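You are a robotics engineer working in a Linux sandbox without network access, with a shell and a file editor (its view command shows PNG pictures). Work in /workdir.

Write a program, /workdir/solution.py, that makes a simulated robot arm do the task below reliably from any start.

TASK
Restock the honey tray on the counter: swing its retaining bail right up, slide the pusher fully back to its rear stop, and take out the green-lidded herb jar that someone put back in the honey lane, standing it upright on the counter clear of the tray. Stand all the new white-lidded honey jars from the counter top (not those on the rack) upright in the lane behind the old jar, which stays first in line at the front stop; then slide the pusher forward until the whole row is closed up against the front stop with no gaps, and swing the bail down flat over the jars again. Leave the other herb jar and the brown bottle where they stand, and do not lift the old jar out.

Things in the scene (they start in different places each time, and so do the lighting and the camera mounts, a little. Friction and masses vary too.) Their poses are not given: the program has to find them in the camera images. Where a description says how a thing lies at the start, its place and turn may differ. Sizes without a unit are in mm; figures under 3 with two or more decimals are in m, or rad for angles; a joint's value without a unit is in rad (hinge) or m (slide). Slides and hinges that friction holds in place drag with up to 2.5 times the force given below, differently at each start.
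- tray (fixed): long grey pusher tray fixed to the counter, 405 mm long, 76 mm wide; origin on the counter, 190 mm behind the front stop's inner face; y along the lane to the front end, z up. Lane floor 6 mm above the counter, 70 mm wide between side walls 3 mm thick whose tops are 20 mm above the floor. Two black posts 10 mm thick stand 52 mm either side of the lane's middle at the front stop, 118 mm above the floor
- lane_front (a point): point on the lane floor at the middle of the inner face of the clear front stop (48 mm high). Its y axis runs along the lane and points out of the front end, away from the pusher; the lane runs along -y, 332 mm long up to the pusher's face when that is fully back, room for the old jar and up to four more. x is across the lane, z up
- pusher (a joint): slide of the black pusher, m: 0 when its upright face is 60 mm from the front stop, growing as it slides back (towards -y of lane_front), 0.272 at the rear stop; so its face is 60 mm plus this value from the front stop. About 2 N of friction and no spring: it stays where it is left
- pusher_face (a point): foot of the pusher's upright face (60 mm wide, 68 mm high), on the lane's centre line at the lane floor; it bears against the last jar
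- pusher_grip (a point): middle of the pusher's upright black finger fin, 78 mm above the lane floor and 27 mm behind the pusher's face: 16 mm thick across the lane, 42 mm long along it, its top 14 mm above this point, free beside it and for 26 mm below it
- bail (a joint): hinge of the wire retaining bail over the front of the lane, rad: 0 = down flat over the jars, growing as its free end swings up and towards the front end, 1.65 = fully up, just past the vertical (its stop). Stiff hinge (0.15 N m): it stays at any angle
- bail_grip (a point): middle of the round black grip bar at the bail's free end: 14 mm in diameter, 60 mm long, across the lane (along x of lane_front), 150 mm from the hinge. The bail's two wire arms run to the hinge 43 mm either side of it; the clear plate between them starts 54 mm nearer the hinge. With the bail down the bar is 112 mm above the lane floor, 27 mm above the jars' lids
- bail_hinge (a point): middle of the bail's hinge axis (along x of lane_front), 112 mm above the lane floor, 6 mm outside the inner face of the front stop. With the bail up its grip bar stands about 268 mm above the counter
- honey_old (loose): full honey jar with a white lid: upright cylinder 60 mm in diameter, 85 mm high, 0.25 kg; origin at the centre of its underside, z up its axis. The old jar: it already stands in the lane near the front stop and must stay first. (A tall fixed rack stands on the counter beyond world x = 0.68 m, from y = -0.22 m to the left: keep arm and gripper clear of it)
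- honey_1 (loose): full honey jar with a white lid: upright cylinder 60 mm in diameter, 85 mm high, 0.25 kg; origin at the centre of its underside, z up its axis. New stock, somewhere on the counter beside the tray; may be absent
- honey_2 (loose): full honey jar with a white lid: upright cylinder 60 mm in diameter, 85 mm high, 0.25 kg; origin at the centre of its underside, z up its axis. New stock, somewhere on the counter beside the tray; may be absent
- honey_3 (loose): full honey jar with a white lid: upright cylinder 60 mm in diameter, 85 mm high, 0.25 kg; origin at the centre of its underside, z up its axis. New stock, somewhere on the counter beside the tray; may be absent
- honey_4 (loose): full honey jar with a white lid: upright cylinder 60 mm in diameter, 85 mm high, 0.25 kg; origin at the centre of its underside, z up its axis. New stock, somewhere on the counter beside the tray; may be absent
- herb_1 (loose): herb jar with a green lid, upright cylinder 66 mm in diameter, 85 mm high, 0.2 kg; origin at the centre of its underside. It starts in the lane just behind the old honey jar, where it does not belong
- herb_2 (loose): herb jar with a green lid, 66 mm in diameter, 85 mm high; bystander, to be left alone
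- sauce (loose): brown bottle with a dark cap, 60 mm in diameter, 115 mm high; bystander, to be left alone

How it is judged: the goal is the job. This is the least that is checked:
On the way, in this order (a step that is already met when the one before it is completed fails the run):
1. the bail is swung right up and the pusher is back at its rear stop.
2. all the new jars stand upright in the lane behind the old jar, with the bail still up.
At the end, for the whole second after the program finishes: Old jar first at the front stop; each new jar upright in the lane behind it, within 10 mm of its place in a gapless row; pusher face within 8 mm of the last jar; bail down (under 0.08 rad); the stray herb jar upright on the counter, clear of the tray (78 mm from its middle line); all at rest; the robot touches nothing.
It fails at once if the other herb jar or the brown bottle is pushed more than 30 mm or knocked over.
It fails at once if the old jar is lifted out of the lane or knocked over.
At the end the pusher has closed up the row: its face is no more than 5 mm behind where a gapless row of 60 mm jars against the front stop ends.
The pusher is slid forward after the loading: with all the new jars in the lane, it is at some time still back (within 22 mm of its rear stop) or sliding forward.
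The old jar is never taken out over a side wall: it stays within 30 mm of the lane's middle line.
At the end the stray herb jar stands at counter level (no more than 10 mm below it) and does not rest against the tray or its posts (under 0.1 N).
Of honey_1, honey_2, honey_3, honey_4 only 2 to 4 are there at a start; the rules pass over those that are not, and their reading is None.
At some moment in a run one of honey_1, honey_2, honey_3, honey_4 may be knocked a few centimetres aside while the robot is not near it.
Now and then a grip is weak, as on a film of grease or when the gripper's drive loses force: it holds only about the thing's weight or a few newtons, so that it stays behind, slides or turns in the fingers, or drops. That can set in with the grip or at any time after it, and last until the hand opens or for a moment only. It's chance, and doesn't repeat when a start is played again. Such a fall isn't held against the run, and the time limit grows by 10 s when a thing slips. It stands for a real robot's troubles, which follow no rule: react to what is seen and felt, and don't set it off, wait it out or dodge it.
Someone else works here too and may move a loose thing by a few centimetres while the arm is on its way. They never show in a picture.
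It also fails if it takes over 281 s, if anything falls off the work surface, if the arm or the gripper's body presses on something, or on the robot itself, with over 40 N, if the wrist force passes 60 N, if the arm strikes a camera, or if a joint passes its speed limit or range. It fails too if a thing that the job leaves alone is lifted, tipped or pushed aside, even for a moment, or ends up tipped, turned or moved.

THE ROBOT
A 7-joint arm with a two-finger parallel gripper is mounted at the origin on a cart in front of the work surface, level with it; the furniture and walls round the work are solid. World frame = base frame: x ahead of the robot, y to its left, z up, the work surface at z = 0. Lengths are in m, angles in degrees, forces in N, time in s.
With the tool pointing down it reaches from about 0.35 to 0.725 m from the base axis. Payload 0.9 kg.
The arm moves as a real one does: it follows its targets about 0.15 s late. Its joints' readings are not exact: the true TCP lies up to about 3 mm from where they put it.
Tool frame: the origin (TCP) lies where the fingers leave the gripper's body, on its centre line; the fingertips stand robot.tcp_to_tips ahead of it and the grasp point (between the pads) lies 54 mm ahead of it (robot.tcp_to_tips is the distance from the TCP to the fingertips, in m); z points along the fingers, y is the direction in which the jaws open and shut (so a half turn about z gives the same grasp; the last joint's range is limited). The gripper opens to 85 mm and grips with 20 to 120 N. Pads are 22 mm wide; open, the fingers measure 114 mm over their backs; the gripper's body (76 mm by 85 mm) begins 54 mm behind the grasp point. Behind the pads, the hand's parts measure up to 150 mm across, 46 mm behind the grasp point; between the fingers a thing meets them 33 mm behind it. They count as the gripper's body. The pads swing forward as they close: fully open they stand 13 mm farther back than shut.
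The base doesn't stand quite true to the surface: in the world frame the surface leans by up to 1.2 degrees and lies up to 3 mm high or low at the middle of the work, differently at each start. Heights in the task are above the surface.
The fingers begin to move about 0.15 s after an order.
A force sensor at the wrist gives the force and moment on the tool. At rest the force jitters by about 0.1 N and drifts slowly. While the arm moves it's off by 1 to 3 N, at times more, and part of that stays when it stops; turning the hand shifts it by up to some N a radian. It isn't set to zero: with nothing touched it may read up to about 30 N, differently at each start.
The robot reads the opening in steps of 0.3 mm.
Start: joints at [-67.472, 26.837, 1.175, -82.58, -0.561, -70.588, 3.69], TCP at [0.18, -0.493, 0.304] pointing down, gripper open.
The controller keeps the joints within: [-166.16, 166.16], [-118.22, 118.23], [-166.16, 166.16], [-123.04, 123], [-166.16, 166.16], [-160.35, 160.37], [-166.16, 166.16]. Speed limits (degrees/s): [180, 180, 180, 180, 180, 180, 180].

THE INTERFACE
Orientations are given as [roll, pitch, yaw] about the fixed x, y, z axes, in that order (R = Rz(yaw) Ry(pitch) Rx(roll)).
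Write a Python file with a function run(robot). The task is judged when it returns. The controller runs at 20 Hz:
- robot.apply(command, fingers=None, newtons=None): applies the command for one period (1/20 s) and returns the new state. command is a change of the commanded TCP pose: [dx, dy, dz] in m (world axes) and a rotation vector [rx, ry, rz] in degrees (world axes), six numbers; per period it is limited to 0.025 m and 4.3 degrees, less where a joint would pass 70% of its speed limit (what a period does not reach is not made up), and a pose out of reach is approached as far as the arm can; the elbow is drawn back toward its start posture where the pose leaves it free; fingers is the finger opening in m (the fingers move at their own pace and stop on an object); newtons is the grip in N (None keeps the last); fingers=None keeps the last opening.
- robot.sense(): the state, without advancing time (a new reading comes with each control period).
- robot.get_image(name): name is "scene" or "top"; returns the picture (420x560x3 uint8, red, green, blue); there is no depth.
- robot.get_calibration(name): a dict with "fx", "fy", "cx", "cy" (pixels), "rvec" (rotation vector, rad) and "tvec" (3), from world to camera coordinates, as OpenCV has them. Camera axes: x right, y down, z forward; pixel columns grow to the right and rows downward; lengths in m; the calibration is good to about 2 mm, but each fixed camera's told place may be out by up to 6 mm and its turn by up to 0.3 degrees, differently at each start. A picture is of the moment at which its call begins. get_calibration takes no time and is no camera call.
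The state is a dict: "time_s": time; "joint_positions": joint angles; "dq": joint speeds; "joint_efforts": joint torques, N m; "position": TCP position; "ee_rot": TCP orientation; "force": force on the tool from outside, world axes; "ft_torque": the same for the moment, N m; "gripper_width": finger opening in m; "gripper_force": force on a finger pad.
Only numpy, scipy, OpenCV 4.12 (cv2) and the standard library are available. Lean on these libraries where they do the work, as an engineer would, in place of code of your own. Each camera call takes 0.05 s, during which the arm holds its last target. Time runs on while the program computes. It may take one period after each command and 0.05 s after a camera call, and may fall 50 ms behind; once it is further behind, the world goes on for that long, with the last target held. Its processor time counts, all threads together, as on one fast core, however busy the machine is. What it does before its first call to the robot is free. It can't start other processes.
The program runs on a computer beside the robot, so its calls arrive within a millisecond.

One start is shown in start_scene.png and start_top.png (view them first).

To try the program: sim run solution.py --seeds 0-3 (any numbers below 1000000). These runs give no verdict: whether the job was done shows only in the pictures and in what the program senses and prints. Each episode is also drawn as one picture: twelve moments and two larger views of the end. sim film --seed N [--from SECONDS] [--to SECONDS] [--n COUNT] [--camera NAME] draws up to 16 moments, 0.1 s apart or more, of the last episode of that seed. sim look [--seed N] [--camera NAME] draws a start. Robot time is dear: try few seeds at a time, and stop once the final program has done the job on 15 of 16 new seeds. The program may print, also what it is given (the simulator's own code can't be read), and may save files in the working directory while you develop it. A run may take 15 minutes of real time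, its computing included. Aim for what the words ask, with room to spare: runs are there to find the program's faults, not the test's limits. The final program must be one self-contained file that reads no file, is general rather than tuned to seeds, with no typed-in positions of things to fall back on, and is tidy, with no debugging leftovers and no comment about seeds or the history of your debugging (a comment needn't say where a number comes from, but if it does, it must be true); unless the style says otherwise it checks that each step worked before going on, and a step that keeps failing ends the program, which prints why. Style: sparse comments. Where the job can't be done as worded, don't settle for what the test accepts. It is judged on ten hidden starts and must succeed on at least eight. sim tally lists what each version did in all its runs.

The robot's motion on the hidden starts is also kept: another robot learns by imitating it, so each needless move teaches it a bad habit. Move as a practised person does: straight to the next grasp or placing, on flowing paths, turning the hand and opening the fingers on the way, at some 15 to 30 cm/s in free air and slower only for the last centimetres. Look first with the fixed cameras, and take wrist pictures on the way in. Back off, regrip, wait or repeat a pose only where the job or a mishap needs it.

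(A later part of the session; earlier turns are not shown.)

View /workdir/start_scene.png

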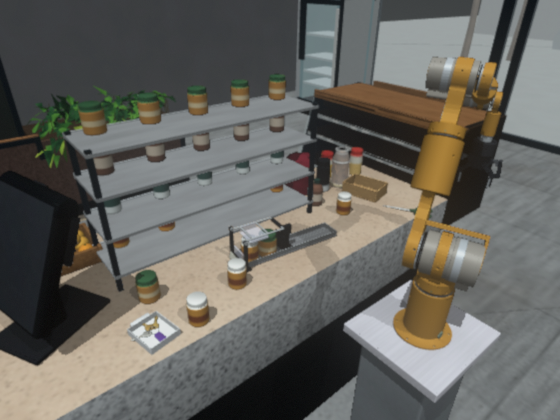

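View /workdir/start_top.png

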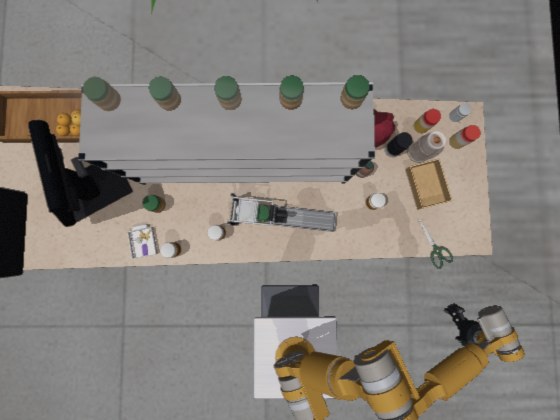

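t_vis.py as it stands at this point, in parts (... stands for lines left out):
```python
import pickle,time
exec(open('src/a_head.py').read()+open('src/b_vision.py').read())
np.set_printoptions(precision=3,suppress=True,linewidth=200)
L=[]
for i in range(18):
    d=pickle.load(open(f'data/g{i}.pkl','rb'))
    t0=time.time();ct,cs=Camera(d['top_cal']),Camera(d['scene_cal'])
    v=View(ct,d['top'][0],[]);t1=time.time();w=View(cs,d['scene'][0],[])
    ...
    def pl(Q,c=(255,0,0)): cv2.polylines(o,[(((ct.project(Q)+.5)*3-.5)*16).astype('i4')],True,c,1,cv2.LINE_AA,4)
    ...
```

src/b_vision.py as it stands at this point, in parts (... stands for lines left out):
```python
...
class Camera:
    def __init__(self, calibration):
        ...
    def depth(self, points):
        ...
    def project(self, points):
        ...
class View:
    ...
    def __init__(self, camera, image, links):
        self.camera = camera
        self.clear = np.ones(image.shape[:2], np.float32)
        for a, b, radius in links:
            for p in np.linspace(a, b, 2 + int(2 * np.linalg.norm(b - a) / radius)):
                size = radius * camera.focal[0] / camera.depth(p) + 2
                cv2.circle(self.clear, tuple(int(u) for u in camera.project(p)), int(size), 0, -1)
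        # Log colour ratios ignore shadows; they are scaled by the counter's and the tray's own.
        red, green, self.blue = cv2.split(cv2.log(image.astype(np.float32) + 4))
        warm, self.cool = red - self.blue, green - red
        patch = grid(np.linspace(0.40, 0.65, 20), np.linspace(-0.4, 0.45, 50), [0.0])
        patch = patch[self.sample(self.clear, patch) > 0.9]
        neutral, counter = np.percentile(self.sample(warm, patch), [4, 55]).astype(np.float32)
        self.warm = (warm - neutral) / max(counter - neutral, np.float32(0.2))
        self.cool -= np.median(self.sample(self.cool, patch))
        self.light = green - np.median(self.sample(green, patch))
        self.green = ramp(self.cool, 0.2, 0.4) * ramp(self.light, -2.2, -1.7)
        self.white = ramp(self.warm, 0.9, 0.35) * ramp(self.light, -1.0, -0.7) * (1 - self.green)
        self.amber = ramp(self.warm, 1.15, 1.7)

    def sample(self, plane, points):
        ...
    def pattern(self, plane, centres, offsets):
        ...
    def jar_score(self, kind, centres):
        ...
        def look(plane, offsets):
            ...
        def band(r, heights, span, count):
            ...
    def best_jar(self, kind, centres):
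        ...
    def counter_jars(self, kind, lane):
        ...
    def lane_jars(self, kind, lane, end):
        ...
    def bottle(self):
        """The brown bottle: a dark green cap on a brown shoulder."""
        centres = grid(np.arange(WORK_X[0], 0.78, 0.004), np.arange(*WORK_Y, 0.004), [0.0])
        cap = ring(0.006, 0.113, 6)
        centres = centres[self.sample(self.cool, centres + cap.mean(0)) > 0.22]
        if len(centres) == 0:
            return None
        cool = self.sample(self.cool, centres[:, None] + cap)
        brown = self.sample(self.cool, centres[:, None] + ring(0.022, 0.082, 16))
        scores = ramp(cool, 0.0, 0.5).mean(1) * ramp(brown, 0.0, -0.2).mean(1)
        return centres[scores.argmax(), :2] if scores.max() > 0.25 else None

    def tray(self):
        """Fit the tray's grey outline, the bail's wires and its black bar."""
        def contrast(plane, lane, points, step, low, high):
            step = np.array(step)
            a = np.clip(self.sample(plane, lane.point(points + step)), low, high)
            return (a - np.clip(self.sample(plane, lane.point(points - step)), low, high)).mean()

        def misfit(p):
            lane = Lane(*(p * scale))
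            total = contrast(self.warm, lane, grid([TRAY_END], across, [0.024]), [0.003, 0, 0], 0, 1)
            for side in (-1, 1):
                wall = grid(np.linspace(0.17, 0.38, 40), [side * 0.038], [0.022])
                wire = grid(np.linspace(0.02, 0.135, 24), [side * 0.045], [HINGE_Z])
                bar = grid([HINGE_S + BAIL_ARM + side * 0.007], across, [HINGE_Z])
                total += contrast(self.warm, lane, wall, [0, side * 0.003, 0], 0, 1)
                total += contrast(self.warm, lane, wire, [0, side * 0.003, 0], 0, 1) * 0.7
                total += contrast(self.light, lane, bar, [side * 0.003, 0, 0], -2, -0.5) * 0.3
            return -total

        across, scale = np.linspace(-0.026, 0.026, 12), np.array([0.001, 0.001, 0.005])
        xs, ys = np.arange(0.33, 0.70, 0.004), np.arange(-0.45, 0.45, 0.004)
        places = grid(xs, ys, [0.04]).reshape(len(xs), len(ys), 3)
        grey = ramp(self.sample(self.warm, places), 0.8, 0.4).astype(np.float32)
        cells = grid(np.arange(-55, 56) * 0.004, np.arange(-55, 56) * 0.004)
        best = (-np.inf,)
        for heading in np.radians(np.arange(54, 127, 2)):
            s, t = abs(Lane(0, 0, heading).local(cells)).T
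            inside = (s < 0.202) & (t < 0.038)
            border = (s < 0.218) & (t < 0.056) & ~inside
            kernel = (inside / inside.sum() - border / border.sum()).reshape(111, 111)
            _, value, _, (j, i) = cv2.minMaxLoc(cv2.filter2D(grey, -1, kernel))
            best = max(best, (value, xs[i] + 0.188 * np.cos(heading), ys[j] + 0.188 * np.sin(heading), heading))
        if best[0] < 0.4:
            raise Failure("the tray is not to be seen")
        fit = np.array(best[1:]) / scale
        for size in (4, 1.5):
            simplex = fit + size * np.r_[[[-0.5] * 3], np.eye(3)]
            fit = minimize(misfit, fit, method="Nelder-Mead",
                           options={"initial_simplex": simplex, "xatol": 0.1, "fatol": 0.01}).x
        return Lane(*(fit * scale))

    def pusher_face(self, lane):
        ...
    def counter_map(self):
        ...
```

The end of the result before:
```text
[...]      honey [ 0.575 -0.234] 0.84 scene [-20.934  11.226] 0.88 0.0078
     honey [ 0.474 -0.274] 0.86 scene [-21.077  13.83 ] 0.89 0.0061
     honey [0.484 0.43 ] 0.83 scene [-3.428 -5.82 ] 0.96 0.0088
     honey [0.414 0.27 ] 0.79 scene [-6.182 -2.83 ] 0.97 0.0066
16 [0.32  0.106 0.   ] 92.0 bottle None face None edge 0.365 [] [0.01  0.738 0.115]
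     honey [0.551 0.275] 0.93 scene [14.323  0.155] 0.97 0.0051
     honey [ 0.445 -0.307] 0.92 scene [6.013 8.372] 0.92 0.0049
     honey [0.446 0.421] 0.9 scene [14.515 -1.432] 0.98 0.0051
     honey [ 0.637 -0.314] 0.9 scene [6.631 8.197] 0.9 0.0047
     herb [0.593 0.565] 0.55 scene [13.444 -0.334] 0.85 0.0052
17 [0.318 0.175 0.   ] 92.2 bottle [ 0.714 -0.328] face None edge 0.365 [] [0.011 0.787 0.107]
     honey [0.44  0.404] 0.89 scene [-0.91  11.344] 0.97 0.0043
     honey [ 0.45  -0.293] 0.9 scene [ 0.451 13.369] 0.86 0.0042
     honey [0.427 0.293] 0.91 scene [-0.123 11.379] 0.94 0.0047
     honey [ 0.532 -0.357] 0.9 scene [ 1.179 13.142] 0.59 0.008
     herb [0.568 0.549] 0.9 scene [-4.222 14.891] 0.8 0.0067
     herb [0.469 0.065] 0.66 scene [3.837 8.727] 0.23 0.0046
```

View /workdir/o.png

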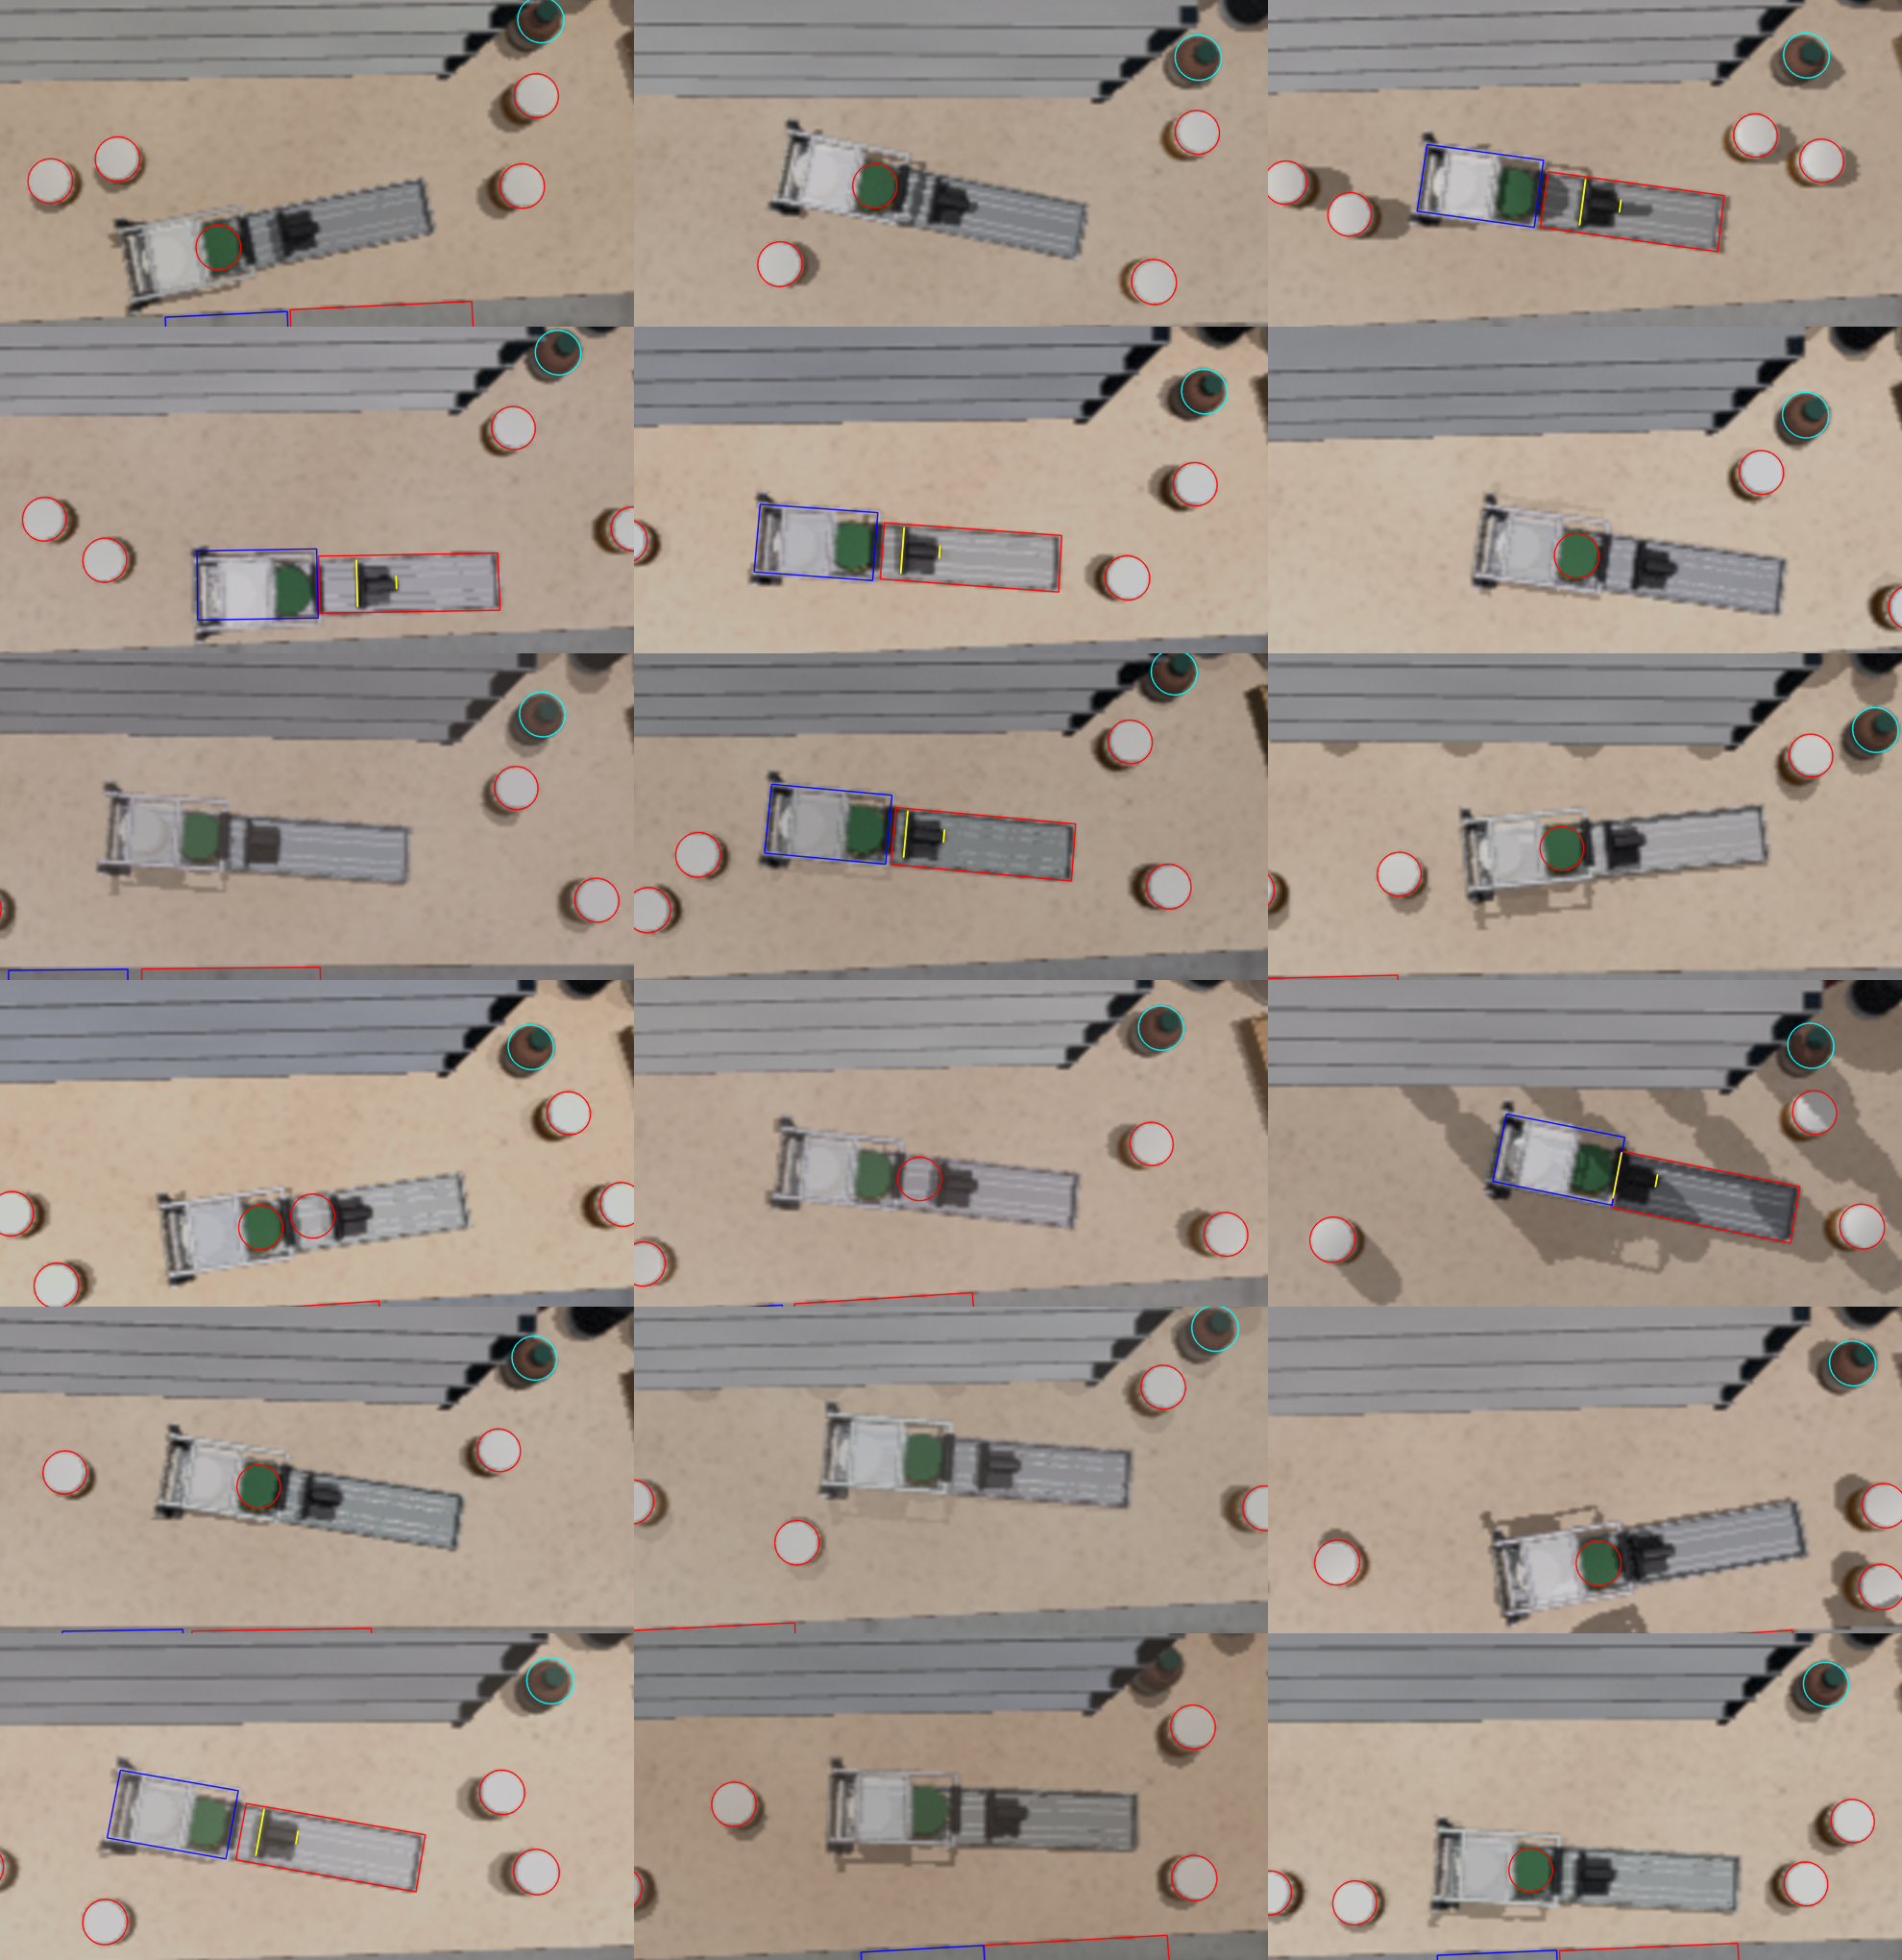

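```bash
cd /workdir; python3 - <<'E'
p='src/b_vision.py';s=open(p).read()
a=s.index("        xs, ys = np.arange(0.33, 0.70, 0.004)");b=s.index("        for size in (4, 1.5)")
s=s[:a]+'''        xs, ys = np.arange(0.30, 0.72, 0.005), np.arange(-0.45, 0.45, 0.005)
        places = grid(xs, ys, [0.04]).reshape(len(xs), len(ys), 3)
        grey = ramp(self.sample(self.warm, places), 0.8, 0.4).astype(np.float32)
        cells = grid(np.arange(-34, 35) * 0.005, np.arange(-46, 47) * 0.005)
        best = (-np.inf,)
        for heading in np.radians(np.arange(60, 121, 2)):
            s, t = Lane(0, 0, heading).local(cells).T
            margin = np.maximum(abs(s) - 0.202, abs(t) - np.where(s < -0.045, 0.048, 0.038))
            inside, border = margin < 0, (margin >= 0) & (margin < 0.015)
            kernel = (inside / inside.sum() - border / border.sum()).reshape(69, 93)
            fits = cv2.filter2D(grey, -1, kernel) * (xs > 0.40)[:, None]
            _, value, _, (j, i) = cv2.minMaxLoc(fits)
            best = max(best, (value, xs[i] + 0.188 * np.cos(heading), ys[j] + 0.188 * np.sin(heading), heading))
        if best[0] < 0.4:
            raise Failure("the tray is not to be seen")
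        fit = np.array(best[1:]) / scale
        fit = min(fit + grid([-8, -4, 0, 4, 8], [-4, 0, 4], [-4, -2, 0, 2, 4]), key=misfit)
'''+s[b:].replace("(4, 1.5)","(3, 1)")
s=s.replace("ramp(self.cool, 0.2, 0.4)","ramp(self.cool, 0.19, 0.32)")
s=s.replace("> 0.22]","> 0.12]").replace("ramp(cool, 0.0, 0.5).mean(1) * ramp(brown, 0.0, -0.2).mean(1)","ramp(cool, 0.0, 0.45).mean(1) * ramp(brown, 0.05, -0.2).mean(1)").replace("if scores.max() > 0.25 else","if scores.max() > 0.15 else")
open(p,'w').write(s)
E
python3 t_vis.py | grep -v honey
cat > src/c_motion.py <<'E'
# ---------------------------------------------------------------- moving

def timed(points, speeds, entry=0.0):
    """Poses, one per period, along a polyline with a speed limit for each of its segments."""
    along = np.r_[0, np.cumsum(np.linalg.norm(np.diff(points, axis=0) * METRIC, axis=1))]
    if along[-1] < 1e-4:
        return points[-1:]
    u, step = np.linspace(0, along[-1], max(int(along[-1] / 0.0015), 8), retstep=True)
    path = np.stack([np.interp(u, along, column) for column in points.T], 1)
    limit = np.asarray(speeds)[np.clip(np.searchsorted(along, u) - 1, 0, len(speeds) - 1)]
    bend = np.gradient(np.gradient(path[:, :3], step, axis=0), step, axis=0)
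    bend = np.linalg.norm(uniform_filter1d(bend, 9, axis=0), axis=1)
    square = np.minimum(limit ** 2, 1.3 * ACCEL / (bend + 1e-6))
    square[0], square[-1] = entry ** 2, 0
    gain = 2 * ACCEL * u
    square = np.minimum.accumulate(square - gain) + gain
    square = np.minimum.accumulate((square + gain)[::-1])[::-1] - gain
    speed = np.sqrt(np.maximum(square, 0))
    time = np.r_[0, np.cumsum(2 * step / (speed[1:] + speed[:-1]))]
    ticks = np.linspace(0, time[-1], int(np.ceil(time[-1] / DT)) + 1)[1:]
    return np.stack([np.interp(ticks, time, column) for column in path.T], 1)


def rounded(start, stages):
    """The polyline through (pose, speed) stages with its corners rounded, and its speed limits."""
    corners, limits = [start], []
    for pose, speed in stages:
        if np.linalg.norm((pose - corners[-1]) * METRIC) > 5e-4:
            corners.append(pose)
            limits.append(speed)

    def inset(corner, other):
        way = other - corner
        length = np.linalg.norm(way * METRIC)
        return corner + way * min(0.5, (0.035 if abs(way[2]) > 0.95 * length else 0.09) / length)

    points, speeds = [start], []
    u = np.linspace(0, 1, 25)[:, None]
    for k in range(1, len(corners) - 1):
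        before, corner, after = corners[k - 1:k + 2]
        points.extend((1 - u) ** 2 * inset(corner, before) + 2 * u * (1 - u) * corner + u ** 2 * inset(corner, after))
        speeds += [limits[k - 1]] * 13 + [limits[k]] * 12
    return np.array(points + corners[-1:]), speeds + (limits[-1:] or [SLOW])


def tool_axes(poses):
    """The tool's x, y and z axes at each of the poses."""
    yaw, tilt = np.radians(poses[..., 3:4]), np.radians(poses[..., 4:5])
    ahead = np.concatenate([np.cos(yaw), np.sin(yaw), 0 * yaw], -1)
    jaws = np.concatenate([np.sin(yaw), -np.cos(yaw), 0 * yaw], -1)
    return ahead * np.cos(tilt) + UP[:3] * np.sin(tilt), jaws, ahead * np.sin(tilt) - UP[:3] * np.cos(tilt)


class Arm:
    JOINTS = (("z", 1, (0, 0.0708, 0), None), ("y", 1, (0, 0, 0), None), ("z", 1, (0, 0, 0.4408), 0.085),
              ("y", -1, (0, -0.0562, 0), None), ("z", 1, (0, 0, 0.3432), 0.048),
              ("y", -1, (0, -0.0438, 0), None), ("z", 1, (0, 0, 0.2298), 0.047))

    def __init__(self, robot):
        self.robot = robot
        self.state = robot.sense()
        self.offset = np.zeros(3)
        self.sent = self.state["position"], Rotation.from_euler("xyz", self.state["ee_rot"], degrees=True)
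        self.pose = np.r_[self.position, self.state["ee_rot"][2], 0.0]
        self.velocity = np.zeros(5)
        self.opening, self.newtons = OPEN, 40
        self.wrenches = []
        self.step()
        self.tare()

    @property
    def position(self):
        rotation = Rotation.from_euler("xyz", self.state["ee_rot"], degrees=True)
        return self.state["position"] + rotation.apply([0, 0, TCP_TO_GRASP]) - self.offset

    @property
    def width(self):
        return self.state["gripper_width"]

    @property
    def force(self):
        return (self.wrenches[-1] - self.zero)[:3]

    @property
    def moment(self):
        return (self.wrenches[-1] - self.zero)[3:]

    def tare(self):
        self.zero = np.mean(self.wrenches, 0)

    def learn_offset(self, change):
        self.offset = self.offset + change
        self.pose = self.pose - np.r_[change, 0, 0]

    def links(self):
        """Capsules (end, end, radius) round the arm as it stands."""
        turn, point, capsules = Rotation.identity(), np.array([0, 0, 0.2548]), []
        for k, ((axis, sign, link, radius), angle) in enumerate(zip(self.JOINTS, self.state["joint_positions"])):
            turn = turn * Rotation.from_euler(axis, sign * angle, degrees=True)
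            _, side, ahead = turn.as_matrix().T
            if k == 3:
                capsules.append((point - 0.05 * side, point + 0.06 * side, 0.085))
            if k == 5:
                capsules.append((point - 0.04 * side, point + 0.045 * side, 0.045))
            end = point + turn.apply(link)
            if radius:
                capsules.append((point, end, radius))
            point = end
        for out in (-side, side):
            finger = point + out * (self.width / 2 + 0.007)
            capsules.append((finger + out * 0.008, finger + 0.02 * ahead, 0.028))
            capsules.append((finger + 0.02 * ahead, finger + 0.06 * ahead, 0.017))
        return capsules

    def step(self, pose=None):
        pose = self.pose if pose is None else pose
        rotation = Rotation.from_euler("xyz", [180, -pose[4], pose[3]], degrees=True)
        move = pose[:3] + self.offset - rotation.apply([0, 0, TCP_TO_GRASP]) - self.sent[0]
        turn = (rotation * self.sent[1].inv()).as_rotvec(degrees=True)
        share = 1 / max(1, np.linalg.norm(move) / 0.024, np.linalg.norm(turn) / 4.2)
        move, turn = move * share, turn * share
        self.state = self.robot.apply(np.r_[move, turn], fingers=self.opening, newtons=self.newtons)
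        self.sent = self.sent[0] + move, Rotation.from_rotvec(turn, degrees=True) * self.sent[1]
        self.pose = pose
        self.wrenches = self.wrenches[-3:] + [np.r_[self.state["force"], self.state["ft_torque"]]]

    def path(self, stages):
        speed = np.linalg.norm(self.velocity * METRIC)
        if speed > 0.03:
            stages = [(self.pose + self.velocity * speed / ACCEL * 0.7, FAST)] + stages
        return timed(*rounded(self.pose, stages), entry=speed)

    def follow(self, path, until=None, give=None, watch=None):
        """Run along a path; False if `until` or `watch` (which takes a picture) cut it short.

        `give` returns a displacement by which the rest of the path yields.
        """
        drift, k = np.zeros(5), 0
        while k < len(path):
            looking = watch is not None and k % 5 == 2 and k + 2 < len(path)
            if give:
                drift[:3] += give()
            self.step(path[k:k + 1 + looking].mean(0) + drift)
            self.velocity = (path[min(k + 1, len(path) - 1)] - path[k]) / DT
            if (until and until()) or (looking and watch()):
                return False
            k += 1 + looking
        return True

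    def move(self, stages, **checks):
        return self.follow(self.path(stages), **checks)

    def halt(self):
        """Stop where the hand is, taking back the commands that it has not yet followed."""
        self.velocity = np.zeros(5)
        self.step(np.r_[self.position, self.pose[3:]])

    def yielding(self, axis, slack=1.5):
        load = self.force @ axis
        return axis * np.sign(load) * min(max(abs(load) - slack, 0) * 2e-5, 0.0008)

    def grip(self, newtons):
        self.opening, self.newtons = 0.0, newtons
        widths = []
        while len(widths) < 5 or (abs(widths[-1] - widths[-2]) > 5e-4 and len(widths) < 25):
            self.step()
            widths.append(self.width)

    def grip_centred(self, thickness, newtons):
        """Close on a fixed part, letting it draw the hand to its middle."""
        axis = tool_axes(self.pose)[1]
        self.newtons, calm = 20, 0
        for k in range(60):
            if k == 3:
                self.tare()
            load = abs(self.force @ axis) if k >= 3 else 0
            if load < 6:
                self.opening = max(self.opening - 0.003, 0)
            self.step(self.pose + np.r_[self.yielding(axis, 0.7) * (k >= 3), 0, 0])
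            calm = calm + 1 if self.width < thickness + 0.002 and load < 3 else 0
            if calm >= 3:
                break
        self.opening, self.newtons = 0.0, newtons
        return abs(self.width - thickness) < 0.004

    def release(self, opening):
        self.opening, held = opening, self.width
        for _ in range(12):
            self.step()
            if self.width > min(held + 0.005, opening - 0.002):
                break


def clearance(poses, obstacles, opening, load=0.0):
    """Least gap from the hand, its wrist and a held jar to the rack and upright cylinders (x, y, r, top)."""
    _, jaws, ahead = tool_axes(poses)
    point = poses[..., :3]
    wrist = point - WRIST_TO_GRASP * ahead
    forearm = wrist * [1, 1, 0]
    motor = np.cross(forearm / np.linalg.norm(forearm, axis=-1, keepdims=True) - 0.4 * UP[:3], ahead)
    motor /= np.linalg.norm(motor, axis=-1, keepdims=True)
    balls = [(point - back * ahead, 0.042) for back in (0.085, 0.125, 0.165)]
    balls += [(wrist + side * motor, 0.04) for side in (0.0, 0.045, 0.085)]
    for back, out, radius in ((0.0, 0.004, 0.012), (0.022, 0.008, 0.015), (0.05, 0.014, 0.02)):
        balls += [(point - back * ahead + side * (opening / 2 + out) * jaws, radius) for side in (-1, 1)]
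    if load:
        balls += [(point - drop * UP[:3], load) for drop in (0.0, 0.042)]
    x, y, z = np.moveaxis(np.stack([centre for centre, _ in balls], -1).astype(np.float32), -2, 0)
    dx, dy = RACK_X - x, RACK_Y - y
    gap = np.hypot(np.maximum(dx, 0), np.maximum(dy, 0)) + np.minimum(np.maximum(dx, dy), 0)
    for ox, oy, radius, top in np.asarray(obstacles, np.float32):
        side, above = np.sqrt((x - ox) ** 2 + (y - oy) ** 2) - radius, z - top
        outside = np.sqrt(np.maximum(side, 0) ** 2 + np.maximum(above, 0) ** 2)
        gap = np.minimum(gap, outside + np.minimum(np.maximum(side, above), 0))
    return (gap - [radius for _, radius in balls]).min(-1)


def strain(poses):
    """A cost for poses near the end of the arm's reach or of its last joint's range."""
    wrist = poses[..., :3] - WRIST_TO_GRASP * tool_axes(poses)[2]
    reach = np.hypot(wrist[..., 0], wrist[..., 1])
    twist = abs(np.degrees(np.arctan2(wrist[..., 1], wrist[..., 0])) - poses[..., 3])
    return 20 * np.maximum(reach - 0.71, 0) + 20 * np.maximum(0.31 - reach, 0) + 0.1 * np.maximum(twist - 148, 0)


def crowding(gap, wanted):
    return (np.maximum(wanted - gap, 0) / wanted) ** 2


E
cat > src/d_job.py <<'E'
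# ---------------------------------------------------------------- the job

@dataclass(eq=False)
class Jar:
    kind: str
    xy: np.ndarray
    base: float = 0.0
    scene_bias: np.ndarray = field(default_factory=lambda: np.zeros(2))
    scene_score: float = np.nan
    missing: bool = False


class Job:
    def __init__(self, robot):
        self.robot = robot
        self.cameras = {name: Camera(robot.get_calibration(name)) for name in ("top", "scene")}
        self.arm = Arm(robot)
        top, scene = self.look("top"), self.look("scene")
        self.lane = top.tray()
        self.spots, self.room, self.edge = top.counter_map()
        self.stock = [Jar("honey", xy) for xy in top.counter_jars("honey", self.lane)]
        self.bystanders = [Jar("herb", xy) for xy in top.counter_jars("herb", self.lane)]
        self.bottle = top.bottle()
        for jar in self.stock:
            self.pair(jar, scene)
        self.total = len(self.stock) + 1
        self.face = top.pusher_face(self.lane)
        self.row = []
        self.stray = None
        self.glances = 0

    def look(self, name):
        return View(self.cameras[name], self.robot.get_image(name), self.arm.links())

    def pair(self, jar, scene):
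        steps = np.arange(-8, 9) * 0.004
        xy, jar.scene_score = scene.best_jar(jar.kind, np.r_[jar.xy, jar.base] + grid(steps, steps, [0.0]))
        jar.scene_bias = xy - jar.xy

    def track(self, jar, view):
        overhead = view.camera.overhead
        bias, needed = (0, 0.55) if overhead else (jar.scene_bias, max(0.8 * jar.scene_score, 0.5))
        centre = np.r_[jar.xy + bias, jar.base]
        xy, here = view.best_jar(jar.kind, centre[None])
        if here > needed and np.linalg.norm(xy - centre[:2]) < 0.004:
            jar.xy, jar.missing = xy if overhead else jar.xy, False
            return
        steps = np.arange(-17, 18) * 0.004
        centres = centre + grid(steps, steps, [0.0])
        for other in self.stock:
            if other is not jar:
                centres = centres[np.linalg.norm(centres[:, :2] - bias - other.xy, axis=1) > 0.05]
        xy, score = view.best_jar(jar.kind, centres)
        if score > needed:
            jar.xy, jar.missing = xy - bias, False
        elif here < 0.3:
            jar.missing = True

    def glance(self, target=None):
        self.glances += 1
        view = self.look("scene" if target and self.glances % 2 else "top")
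        for jar in self.stock:
            if jar is target or view.camera.overhead:
                self.track(jar, view)
        return view

    def obstacles(self, but=None):
        lane = self.lane
        jars = self.stock + self.bystanders + [self.stray] * (self.stray is not None)
        things = [[*jar.xy, RADIUS[jar.kind], jar.base + JAR_HEIGHT] for jar in jars if jar is not but]
        if self.bottle is not None:
            things.append([*self.bottle, RADIUS["sauce"], 0.115])
        parts = [(s, 0, 0.03, FLOOR + JAR_HEIGHT) for s in self.row]
        parts += [(-0.012, t, 0.014, 0.277) for t in (-0.036, 0, 0.036)]
        parts += [(-0.006, t, 0.008, 0.126) for t in (-0.052, 0.052)]
        parts += [(self.face + 0.02, 0, 0.03, 0.098)]
        return things + [[*lane.point([s, t, 0])[:2], radius, top] for s, t, radius, top in parts]

    def route(self, goal, height, opening, load=0.0, but=None):
        """Stages up from where the hand is, round the raised bail if need be, to above the goal."""
        lane, start = self.lane, self.arm.pose + 0.2 * self.arm.velocity
        start, end = at_height(start, max(start[2], height)), at_height(goal, height)
        routes = [np.linspace(start, end, 4)]
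        s0, s1 = lane.local(start[:2])[0], lane.local(end[:2])[0]
        if min(s0, s1) < 0.03 < max(s0, s1):
            for t, half, turn in grid([-0.17, -0.15, -0.13, -0.11, 0.11, 0.13, 0.15, 0.17], [0.03, 0.06], [0, 40, 80]):
                gate = lane.point(grid(-0.012 + np.sign(s1 - s0) * np.array([-half, half]), [t], [height]))
                way = np.r_[0, np.cumsum(np.linalg.norm(np.diff([start[:3], *gate, end[:3]], axis=0), axis=1))]
                poses = start + np.outer(way / way[-1], end - start)
                poses[1:3, :3] = gate
                if turn:
                    poses[1:3, 3] = lane.yaw - turn
                routes.append(poses)
        routes = np.array(routes)
        u = np.linspace(0, 1, 7, endpoint=False)[:, None, None, None]
        samples = routes[:, :-1] * (1 - u) + routes[:, 1:] * u
        tall = [thing for thing in self.obstacles(but) if thing[3] > 0.1]
        gaps = clearance(samples, tall, opening, load).min((0, 2))
        cost = np.linalg.norm(np.diff(routes, axis=1) * METRIC, axis=2).sum(1) + crowding(gaps, 0.03) * 1.5
        cost += strain(samples).max((0, 2))
        if load:
            cost += 4 * np.maximum(self.edge + 0.03 - routes[:, 1:3, 0].min(1), 0)
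        best = cost.argmin()
        note("route", best, gaps[best], cost[best])
        return [(pose, FAST) for pose in (routes[best] if best else (start, end))]

    def choose_grasp(self, jar):
        """The hand pose and opening with most room that needs least turning to face the lane."""
        options = grid(np.arange(-140, 61, 10), [0, 10, 18, 26] if jar.kind == "honey" else [0])
        poses = np.c_[np.tile([*jar.xy, jar.base + GRASP_Z], (len(options), 1)), options + [self.lane.yaw, 0]]
        above = poses + np.array([0, 0.04, 0.12])[:, None, None] * UP
        effort = abs(options) @ [0.002, 0.008] + strain(above).max(0)
        choices = []
        for opening, risk in ((OPEN, 0), (2 * RADIUS[jar.kind] + 0.016, 0.15)):
            gaps = clearance(above, self.obstacles(jar), opening).min(0)
            cost = effort + risk + 1.5 * crowding(gaps, 0.025)
            choices.append((cost.min(), opening, cost.argmin(), gaps[cost.argmin()]))
        _, opening, best, gap = min(choices)
        note("grasp", jar.xy, options[best], opening, gap)
        return poses[best], opening

    def take_hold(self, pose, stages, opening, thickness, newtons):
        """Come down on a fixed part and grip it; False if the fingers land on it or miss it."""
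        arm = self.arm
        arm.opening = opening
        if not self.descend(stages + [(pose + 0.025 * UP, FAST), (pose, SLOW)], pose[2] + 0.035):
            return False
        return arm.grip_centred(thickness, newtons)

    def descend(self, stages, feel_below, limit=8, **checks):
        """Follow stages that end downwards; False if something is met or a check cuts in."""
        arm, goal = self.arm, stages[-1][0]
        until = checks.pop("until", lambda: False)

        def blocked():
            if arm.position[2] > feel_below or np.linalg.norm(arm.position[:2] - goal[:2]) > 0.01 or arm.velocity[2] > 0:
                arm.zero = 0.7 * arm.zero + 0.3 * arm.wrenches[-1] if np.linalg.norm(arm.force) < 6 else arm.zero
            if arm.force[2] > limit or np.linalg.norm(arm.force) > 22:
                arm.halt()
                return True
            return until()

        arm.tare()
        return arm.move(stages, until=blocked, **checks)

    def swing_bail(self, start, end):
        arm, lane = self.arm, self.lane
        angles = np.linspace(start, end + np.sign(end - start) * 0.07, 120)
        arc = np.array([lane.bar_pose(angle) for angle in angles])
        arc += arm.pose - arc[0]
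        speeds = np.where(np.sign(end - start) * (end - angles[1:]) > 0.07, 0.18, CREEP)
        reached = start

        def stopped():
            nonlocal reached
            if arm.width < 0.01:
                return True
            s, _, z = lane.axes @ (arm.position - lane.front)
            reached = np.arctan2(z - HINGE_Z - BAR_INSET, s - HINGE_S)
            onward = np.sign(end - start) * np.array([-np.sin(reached), 0, np.cos(reached)]) @ lane.axes
            return arm.force @ onward < (-7 if abs(reached - end) < 0.15 else -20)

        arm.follow(timed(arc, speeds), stopped, lambda: arm.yielding(lane.back) * np.cos(reached) ** 2)
        arm.halt()
        note("bail", reached, arm.force, arm.width)
        return reached

    def raise_bail(self):
        arm, lane = self.arm, self.lane
        pose = lane.bar_pose(0)
        ok = self.take_hold(pose, [(pose + 0.06 * UP, FAST)], 0.042, 0.014, 20)
        arm.learn_offset(lane.back * ((arm.position - pose[:3]) @ lane.back))
        note("bar", ok, arm.offset)
        self.swing_bail(0, BAIL_UP)
        arm.opening = 0.042
        top = self.look("top")
        self.face = top.pusher_face(lane) or self.face
        arm.release(0.042)

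    def slide_pusher(self, face, limit):
        arm, lane = self.arm, self.lane
        way = np.sign(face - self.face)
        start = arm.pose
        travel = np.r_[lane.back, 0, 0] * way
        distance = abs(face - self.face)
        stages = [(start + travel * (distance - 0.012), 0.2), (start + travel * (distance + 0.02), CREEP)]
        done = arm.move(stages, until=lambda: arm.width < 0.01 or arm.force @ travel[:3] < -limit,
                        give=lambda: arm.yielding(lane.across))
        note("pusher", done, self.face + (arm.position - start[:3]) @ lane.back, arm.force, arm.width, lane.local(arm.position[:2]))
        self.face += (arm.position - start[:3]) @ lane.back
        arm.halt()

    def open_lane(self):
        arm, lane = self.arm, self.lane
        pose = lane.pose(self.face + FIN_S, FIN_Z)
        stages = [(at_height(arm.pose, OVER_BAIL_Z), FAST), (lane.pose(0.09, OVER_BAIL_Z - 0.02, -55), FAST),
                  (at_height(pose, EMPTY_Z), FAST)]
        ok = self.take_hold(pose, stages, 0.046, 0.016, 40)
        arm.learn_offset(lane.across * ((arm.position - pose[:3]) @ lane.across))
        note("fin", ok, arm.offset, self.face)
        self.slide_pusher(LANE_LENGTH, 14)
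        self.face = LANE_LENGTH
        arm.opening = 0.046
        top = self.look("top")
        self.stray = Jar("herb", top.lane_jars("herb", lane, 0.25)[0], FLOOR)
        s = lane.local(self.stray.xy)[0]
        self.row = [lane.local(top.lane_jars("honey", lane, s - 0.035)[0])[0]]
        note("lane", s, self.row)
        arm.release(0.046)

    def pick(self, jar):
        arm = self.arm
        for _ in range(TRIES):
            aim = jar.xy
            pose, opening = self.choose_grasp(jar)
            if jar.base:
                pose[3] = self.lane.yaw
            stages = self.route(pose, EMPTY_Z, opening, but=jar) + [(pose + 0.025 * UP, FAST), (pose, SLOW)]

            def moved():
                self.glance(jar if jar in self.stock else None)
                return np.linalg.norm(jar.xy - aim) > 0.005

            def open_up():
                if arm.position[2] > 0.11:
                    arm.opening = opening

            if self.descend(stages, pose[2] + 0.035, watch=moved, until=open_up):
                arm.opening = 0
                arm.step()
                self.check_row(self.glance())
                arm.grip(40)
                note("picked", arm.width, arm.force, jar.missing)
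                return abs(arm.width - 2 * RADIUS[jar.kind]) < 0.003
            note("cut", aim, jar.xy, arm.force)
        return False

    def check_row(self, top):
        steps = np.linspace(-0.012, 0.012, 9)
        for k, s in enumerate(self.row):
            xy, score = top.best_jar("honey", self.lane.point(grid(s + steps, [-0.003, 0.003], [FLOOR])))
            note("row", s, self.lane.local(xy), score)
            if score > 0.3:
                self.row[k] = self.lane.local(xy)[0]

    def set_down(self, jar, pose):
        arm = self.arm
        stages = self.route(pose, CARRY_Z, arm.width, RADIUS[jar.kind], jar)
        stages += [(pose + 0.035 * UP, FAST), (pose + 0.012 * UP, SLOW), (pose - 0.02 * UP, CREEP)]
        self.descend(stages, pose[2] + 0.045, limit=4, until=lambda: arm.width < 0.045)
        note("down", arm.position - pose[:3], arm.force, arm.width)
        return arm.width > 0.045

    def choose_spot(self):
        s, t = self.lane.local(self.spots).T
        room = np.min([self.room] + [np.linalg.norm(self.spots - jar.xy, axis=1) - 0.07 for jar in self.stock], 0)
        fit = (room > 0.045) & (abs(t) > 0.105) & (s > 0.06) & (s < 0.45)
        options = grid(np.flatnonzero(fit), [0, -30, -60, -90])
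        k, turn = options.T
        poses = np.c_[self.spots[k], np.full(len(k), GRASP_Z), self.lane.yaw + turn, 0 * k]
        gaps = clearance(poses, self.obstacles(self.stray), OPEN, RADIUS["herb"])
        cost = np.linalg.norm(self.spots[k] - self.stray.xy, axis=1) - 0.001 * turn + strain(poses)
        cost += crowding(gaps, 0.03) + 2 * crowding(room[k], 0.08) + 5 * crowding(abs(t[k]), 0.135)
        note("spot", poses[cost.argmin()], gaps[cost.argmin()], t[k[cost.argmin()]], room[k[cost.argmin()]])
        return poses[cost.argmin()]

    def remove_stray(self):
        self.pick(self.stray)
        pose = self.choose_spot()
        self.set_down(self.stray, pose)
        self.stray.xy, self.stray.base = pose[:2], 0.0
        self.arm.release(OPEN)

    def load(self):
        arm, lane = self.arm, self.lane
        while self.stock:
            jar = min(self.stock, key=lambda jar: np.linalg.norm(jar.xy - arm.pose[:2]))
            if not self.pick(jar):
                raise Failure("pick")
            self.stock.remove(jar)
            slack = LANE_LENGTH - self.row[-1] - PITCH / 2 - PITCH * (len(self.stock) + 1)
            gap = min(0.012, (slack + PITCH * len(self.stock)) / 2)
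            keep = np.clip((slack - 0.024) / max(len(self.stock), 1), 0, gap) if self.stock else gap
            if not self.set_down(jar, lane.pose(self.row[-1] + PITCH + gap, FLOOR + GRASP_Z, tilt=arm.pose[4])):
                raise Failure("drop")
            if gap - keep > 0.003:
                ahead = arm.pose + 0.001 * UP - np.r_[lane.back, 0, 0] * (gap - keep)
                if not arm.move([(ahead, 0.05)], until=lambda: arm.force @ lane.back > 8):
                    arm.halt()
            arm.release(0.076)
            self.row.append(lane.local(arm.position[:2])[0])

    def close_row(self):
        arm, lane = self.arm, self.lane
        pose = lane.pose(self.face + FIN_S, FIN_Z)
        stages = [(at_height(arm.pose, EMPTY_Z), FAST), (at_height(pose, EMPTY_Z), FAST)]
        self.take_hold(pose, stages, 0.076, 0.016, 60)
        self.slide_pusher(PITCH * self.total, 24)
        arm.release(0.042)

    def lower_bail(self):
        arm, lane = self.arm, self.lane
        pose = lane.bar_pose(BAIL_UP)
        stages = [(at_height(arm.pose, EMPTY_Z), FAST), (lane.pose(0.09, OVER_BAIL_Z, -55), FAST),
                  (at_height(pose, OVER_BAIL_Z), FAST)]
        self.take_hold(pose, stages, 0.042, 0.014, 20)
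        self.look("top")
        self.swing_bail(BAIL_UP, 0)
        arm.release(0.034)
        arm.move([(arm.pose + 0.08 * UP, FAST)])


def run(robot):
    try:
        job = Job(robot)
        for step in (job.raise_bail, job.open_lane, job.remove_stray, job.load, job.close_row, job.lower_bail):
            step()
        print("Done: the tray is restocked.")
    except Failure as failure:
        print(f"Stopped: {failure}.")
E
cat > src/e_dev.py <<'E'


import pickle, os, traceback, time as _time
np.set_printoptions(precision=4, suppress=True, linewidth=200)
_run = run
class Rec:
    def __init__(s, r): s.r=r; s.log=[]; s.ims=[]; s.tcp_to_tips=r.tcp_to_tips; s.st=None
    def sense(s): s.st=s.r.sense(); return s.st
    def apply(s,c,fingers=None,newtons=None):
        s.st=s.r.apply(c,fingers=fingers,newtons=newtons); s.log.append((s.st,np.array(c),fingers,newtons)); return s.st
    def get_image(s,n):
        im=s.r.get_image(n); s.ims.append((n,s.st,im)); return im
    def get_calibration(s,n): return s.r.get_calibration(n)
def note(*a):
    print("%.2f"%REC.st['time_s'],*[round(float(x),4) if isinstance(x,(float,np.floating)) else (np.array(x) if isinstance(x,list) else x) for x in a])
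def run(robot):
    global REC
    REC=Rec(robot)
    try: _run(REC)
    except Exception: print(traceback.format_exc())
    cal={n:robot.get_calibration(n) for n in('top','scene')}
    REC.sense();REC.get_image('top');REC.get_image('scene')
    name='rec/%05d.pkl'%(int(abs(cal['top']['tvec'][0])*1e7)%100000)
    print(name); pickle.dump((REC.log,REC.ims,cal),open(name,'wb'))
E
mkdir -p rec; cat src/[a-e]_*.py > dev.py; time sim run dev.py --seeds 0
```

```text
0 [0.431 0.223 0.   ] 99.8 bottle [ 0.734 -0.304] face 0.1880923684644554 edge 0.365 [array([ 0.107, -0.001])] [0.018 0.447 0.073]
     herb [0.606 0.56 ] 0.97 scene [-2.694  1.625] 0.81 0.0039
1 [0.58 0.21 0.  ] 78.4 bottle [ 0.726 -0.316] face 0.18695852670667082 edge 0.37 [array([ 0.11, -0.  ])] [0.01  0.48  0.078]
     herb [0.586 0.515] 0.97 scene [-7.793 -5.062] 0.64 0.0041
2 [0.552 0.195 0.   ] 80.5 bottle [ 0.702 -0.304] face 0.2009408221974833 edge 0.375 [array([ 0.113, -0.001])] [0.007 0.455 0.066]
     herb [0.596 0.543] 0.96 scene [-10.527   6.463] 0.85 0.0037
3 [0.431 0.139 0.   ] 92.4 bottle [ 0.742 -0.328] face 0.19716332839475811 edge 0.37 [array([ 0.109, -0.001])] [0.005 0.467 0.07 ]
     herb [0.595 0.573] 0.93 scene [ 2.313 11.214] 0.73 0.0037
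4 [0.514 0.231 0.   ] 84.7 bottle [ 0.698 -0.348] face 0.17781202808382446 edge 0.37 [array([ 0.114, -0.   ])] [0.006 0.552 0.087]
     herb [0.574 0.495] 0.96 scene [8.66  3.235] 0.89 0.0046
5 [0.526 0.108 0.   ] 79.8 bottle [ 0.678 -0.304] face 0.18825599531112014 edge 0.365 [array([ 0.112, -0.001])] [0.008 0.49  0.089]
     herb [0.578 0.527] 0.92 scene [-0.216  6.427] 0.68 0.0039
6 [0.545 0.244 0.   ] 86.8 bottle [ 0.71  -0.312] face 0.16956075788768385 edge 0.37 [array([ 0.105, -0.001])] [0.011 0.462 0.066]
     herb [0.583 0.541] 0.78 scene [9.479 3.681] 0.88 0.0036
7 [0.559 0.193 0.   ] 83.9 bottle [ 0.746 -0.324] face 0.1655612425232982 edge 0.37 [array([ 0.111, -0.001])] [0.008 0.477 0.115]
     herb [0.605 0.489] 0.94 scene [-4.187 -0.341] 0.7 0.0064
8 [0.527 0.15  0.   ] 95.8 bottle [ 0.698 -0.372] face 0.1709616894033322 edge 0.375 [array([ 0.112, -0.   ])] [0.009 0.493 0.074]
     herb [0.578 0.51 ] 0.96 scene [-18.051   8.622] 0.89 0.0042
9 [0.459 0.168 0.   ] 96.3 bottle [ 0.702 -0.308] face 0.20444384762163575 edge 0.37 [array([0.11, 0.  ])] [0.012 0.6   0.08 ]
     herb [0.559 0.512] 0.94 scene [5.36  3.486] 0.68 0.0048
10 [0.547 0.185 0.   ] 81.4 bottle [ 0.714 -0.312] face 0.1958744010869825 edge 0.37 [array([ 0.105, -0.001])] [0.008 0.518 0.091]
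     herb [0.613 0.554] 0.74 scene [ 2.98  -1.845] 0.68 0.0038
11 [0.574 0.099 0.   ] 79.3 bottle [ 0.718 -0.296] face 0.14630456601798247 edge 0.36 [array([ 0.111, -0.001])] [0.006 0.481 0.066]
     herb [0.598 0.562] 0.96 scene [-9.43  11.748] 0.76 0.0037
12 [0.567 0.175 0.   ] 82.8 bottle [ 0.734 -0.3  ] face 0.1741223516709279 edge 0.37 [array([ 0.113, -0.001])] [0.034 0.616 0.089]
     herb [0.608 0.521] 0.94 scene [-5.157  0.614] 0.74 0.0047
13 [0.589 0.149 0.   ] 84.1 bottle [ 0.738 -0.344] face 0.18654541287949908 edge 0.375 [array([0.112, 0.   ])] [0.01  0.507 0.089]
     herb [0.618 0.529] 0.77 scene [-5.533 -3.271] 0.8 0.0058
14 [0.451 0.096 0.   ] 98.6 bottle [ 0.718 -0.352] face 0.14745555886023848 edge 0.365 [array([ 0.111, -0.001])] [0.024 0.519 0.121]
     herb [0.602 0.507] 0.97 scene [-2.641  6.349] 0.59 0.0038
15 [0.559 0.248 0.   ] 79.5 bottle [ 0.718 -0.3  ] face 0.17703478944012507 edge 0.37 [array([ 0.104, -0.   ])] [0.01  0.566 0.124]
     herb [0.589 0.519] 0.6 scene [-5.279 -7.215] 0.84 0.0039
16 [0.543 0.139 0.   ] 86.8 bottle [ 0.718 -0.28 ] face 0.18837073019756206 edge 0.365 [array([ 0.107, -0.   ])] [0.007 0.563 0.181]
     herb [0.593 0.566] 0.76 scene [13.622 -0.674] 0.87 0.0105
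17 [0.475 0.174 0.   ] 86.4 bottle [ 0.714 -0.324] face 0.17073397224649817 edge 0.365 [array([ 0.11, -0.  ])] [0.015 0.846 0.111]
     herb [0.568 0.548] 0.95 scene [-4.328 15.014] 0.83 0.0194
seed 0: ran (50.26 s, 0.16 s of it while the program computed)
  peaks (forces smoothed over 0.04 s; joint_speed as a share of its limit): {'wrist_N': 35.07, 'joint_speed': 0.38}
  printed:
    6.71 bar True [-0.0007 -0.0035  0.    ]
    8.91 bail 1.6395 [-10.8155  -8.9843   8.6238] 0.0135
    14.76 fin True [-0.0046 -0.0027  0.    ] 0.187
    17.11 pusher False 0.3352 [  6.5395  15.1999 -20.2502] 0.0155 [0.3622 0.0006]
    17.16 lane 0.1075 [0.0306]
    17.41 grasp [0.5578 0.1051] [0 0] 0.085 0.0398
    17.41 route 0 0.0492 0.2547
    17.51 cut [0.5578 0.1051] [0.5578 0.1051] [-3.4994 -2.7974 18.2781]
    17.51 grasp [0.5578 0.1051] [0 0] 0.085 0.0398
    17.51 route 0 0.0492 0.2566
    18.41 cut [0.5578 0.1051] [0.5578 0.1051] [-1.0645  0.2964  7.7836]
    18.41 grasp [0.5578 0.1051] [0 0] 0.085 0.0398
    18.41 route 0 0.0484 0.171
    19.96 row 0.0306 [ 0.0186 -0.003 ] nan
    20.31 picked 0.0652 [ 0.5272  1.1438 12.5595] False
    20.31 spot [ 0.435   0.095   0.067  78.4382  0.    ] 0.0729 -0.1188 0.0659
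    20.31 route 0 0.0565 0.1232
    22.86 down [ 0.0003 -0.0002  0.0011] [-7.8232  0.7089 26.8933] 0.0652
    23.06 grasp [0.4573 0.2291] [-40   0] 0.085 0.0278
    23.06 route 0 0.0349 0.21
    23.16 cut [0.4573 0.2291] [0.4573 0.2291] [  3.2746  -1.8827 -22.2581]
    23.16 grasp [0.4573 0.2291] [-40   0] 0.085 0.0278
    23.16 route 0 0.035 0.2102
    23.31 cut [0.4573 0.2291] [0.4576 0.2236] [ 0.2315 -0.456  -7.3213]
    23.31 grasp [0.4576 0.2236] [-30   0] 0.085 0.0226
    23.31 route 0 0.0336 0.1776
    25.06 row 0.0306 [0.0305 0.0029] 0.6114
    25.41 picked 0.0593 [-2.1995  0.6441 21.0429] False
    25.41 route 7 0.0268 0.3332
    25.51 down [-0.1012  0.1137 -0.0052] [-0.3485 -0.4007  7.3642] 0.0593
    26.01 grasp [0.492  0.4872] [-20   0] 0.085 0.0268
    26.01 route 0 0.0054 1.2655
    28.16 row 0.0305 [0.0305 0.0028] 0.6101
    28.16 row 0.0038 [0.0056 0.0065] 0.2952
    28.51 picked 0.0593 [ 0.06   -1.1415 13.5246] False
    28.51 route 10 0.0241 0.5189
    28.61 down [-0.0719  0.3509 -0.0048] [ 0.526  -0.6448  7.3931] 0.0593
    28.81 grasp [ 0.4363 -0.2518] [0 0] 0.085 0.0789
    28.81 route 1 0.0452 0.7572
    32.21 cut [ 0.4363 -0.2518] [ 0.4342 -0.2462] [ 0.0057  0.452  -9.4789]
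    32.21 grasp [ 0.4342 -0.2462] [0 0] 0.085 0.0757
    32.21 route 0 0.1612 0.006
    33.56 row 0.0305 [0.0306 0.0028] 0.6104
    33.56 row 0.0038 [0.0056 0.0065] 0.2927
    33.56 row -0.254 [-0.266 -0.003] 0.0
    33.91 picked 0.059 [ 0.3877 -1.5079 17.4177] False
    33.91 route 1 0.0289 0.7558
    34.01 down [-0.1815 -0.6353 -0.0049] [ 0.7319 -1.7531  6.3158] 0.059
    34.21 grasp [ 0.628  -0.3121] [-30  10] 0.085 0.0234
    34.21 route 0 0.0311 0.24
    36.26 row 0.0306 [0.0305 0.0029] 0.6125
    36.26 row 0.0038 [0.0056 0.0065] 0.2948
    36.26 row -0.254 [-0.266 -0.003] 0.0
    36.26 row 0.4767 [ 0.464  -0.0079] 0.0056
    36.61 picked 0.059 [-1.3942  1.3338  5.026 ] False
    36.61 route 0 0.03 0.2106
    36.71 down [ 0.1329 -0.1123 -0.005 ] [-0.9218  0.6275  5.0516] 0.059
    41.71 pusher True 0.2822 [-0.2335 -3.0019  4.6663] 0.0152 [0.3092 0.0004]
    48.01 bail -0.0422 [-3.4202  1.3692 16.0154] 0.0135
    Done: the tray is restocked.
    rec/94678.pkl
seed 0 drawn, picture: /workdir/pics/film_20_0.png
1 run

real	2m40.781s
user	0m0.052s
sys	0m0.005s
```

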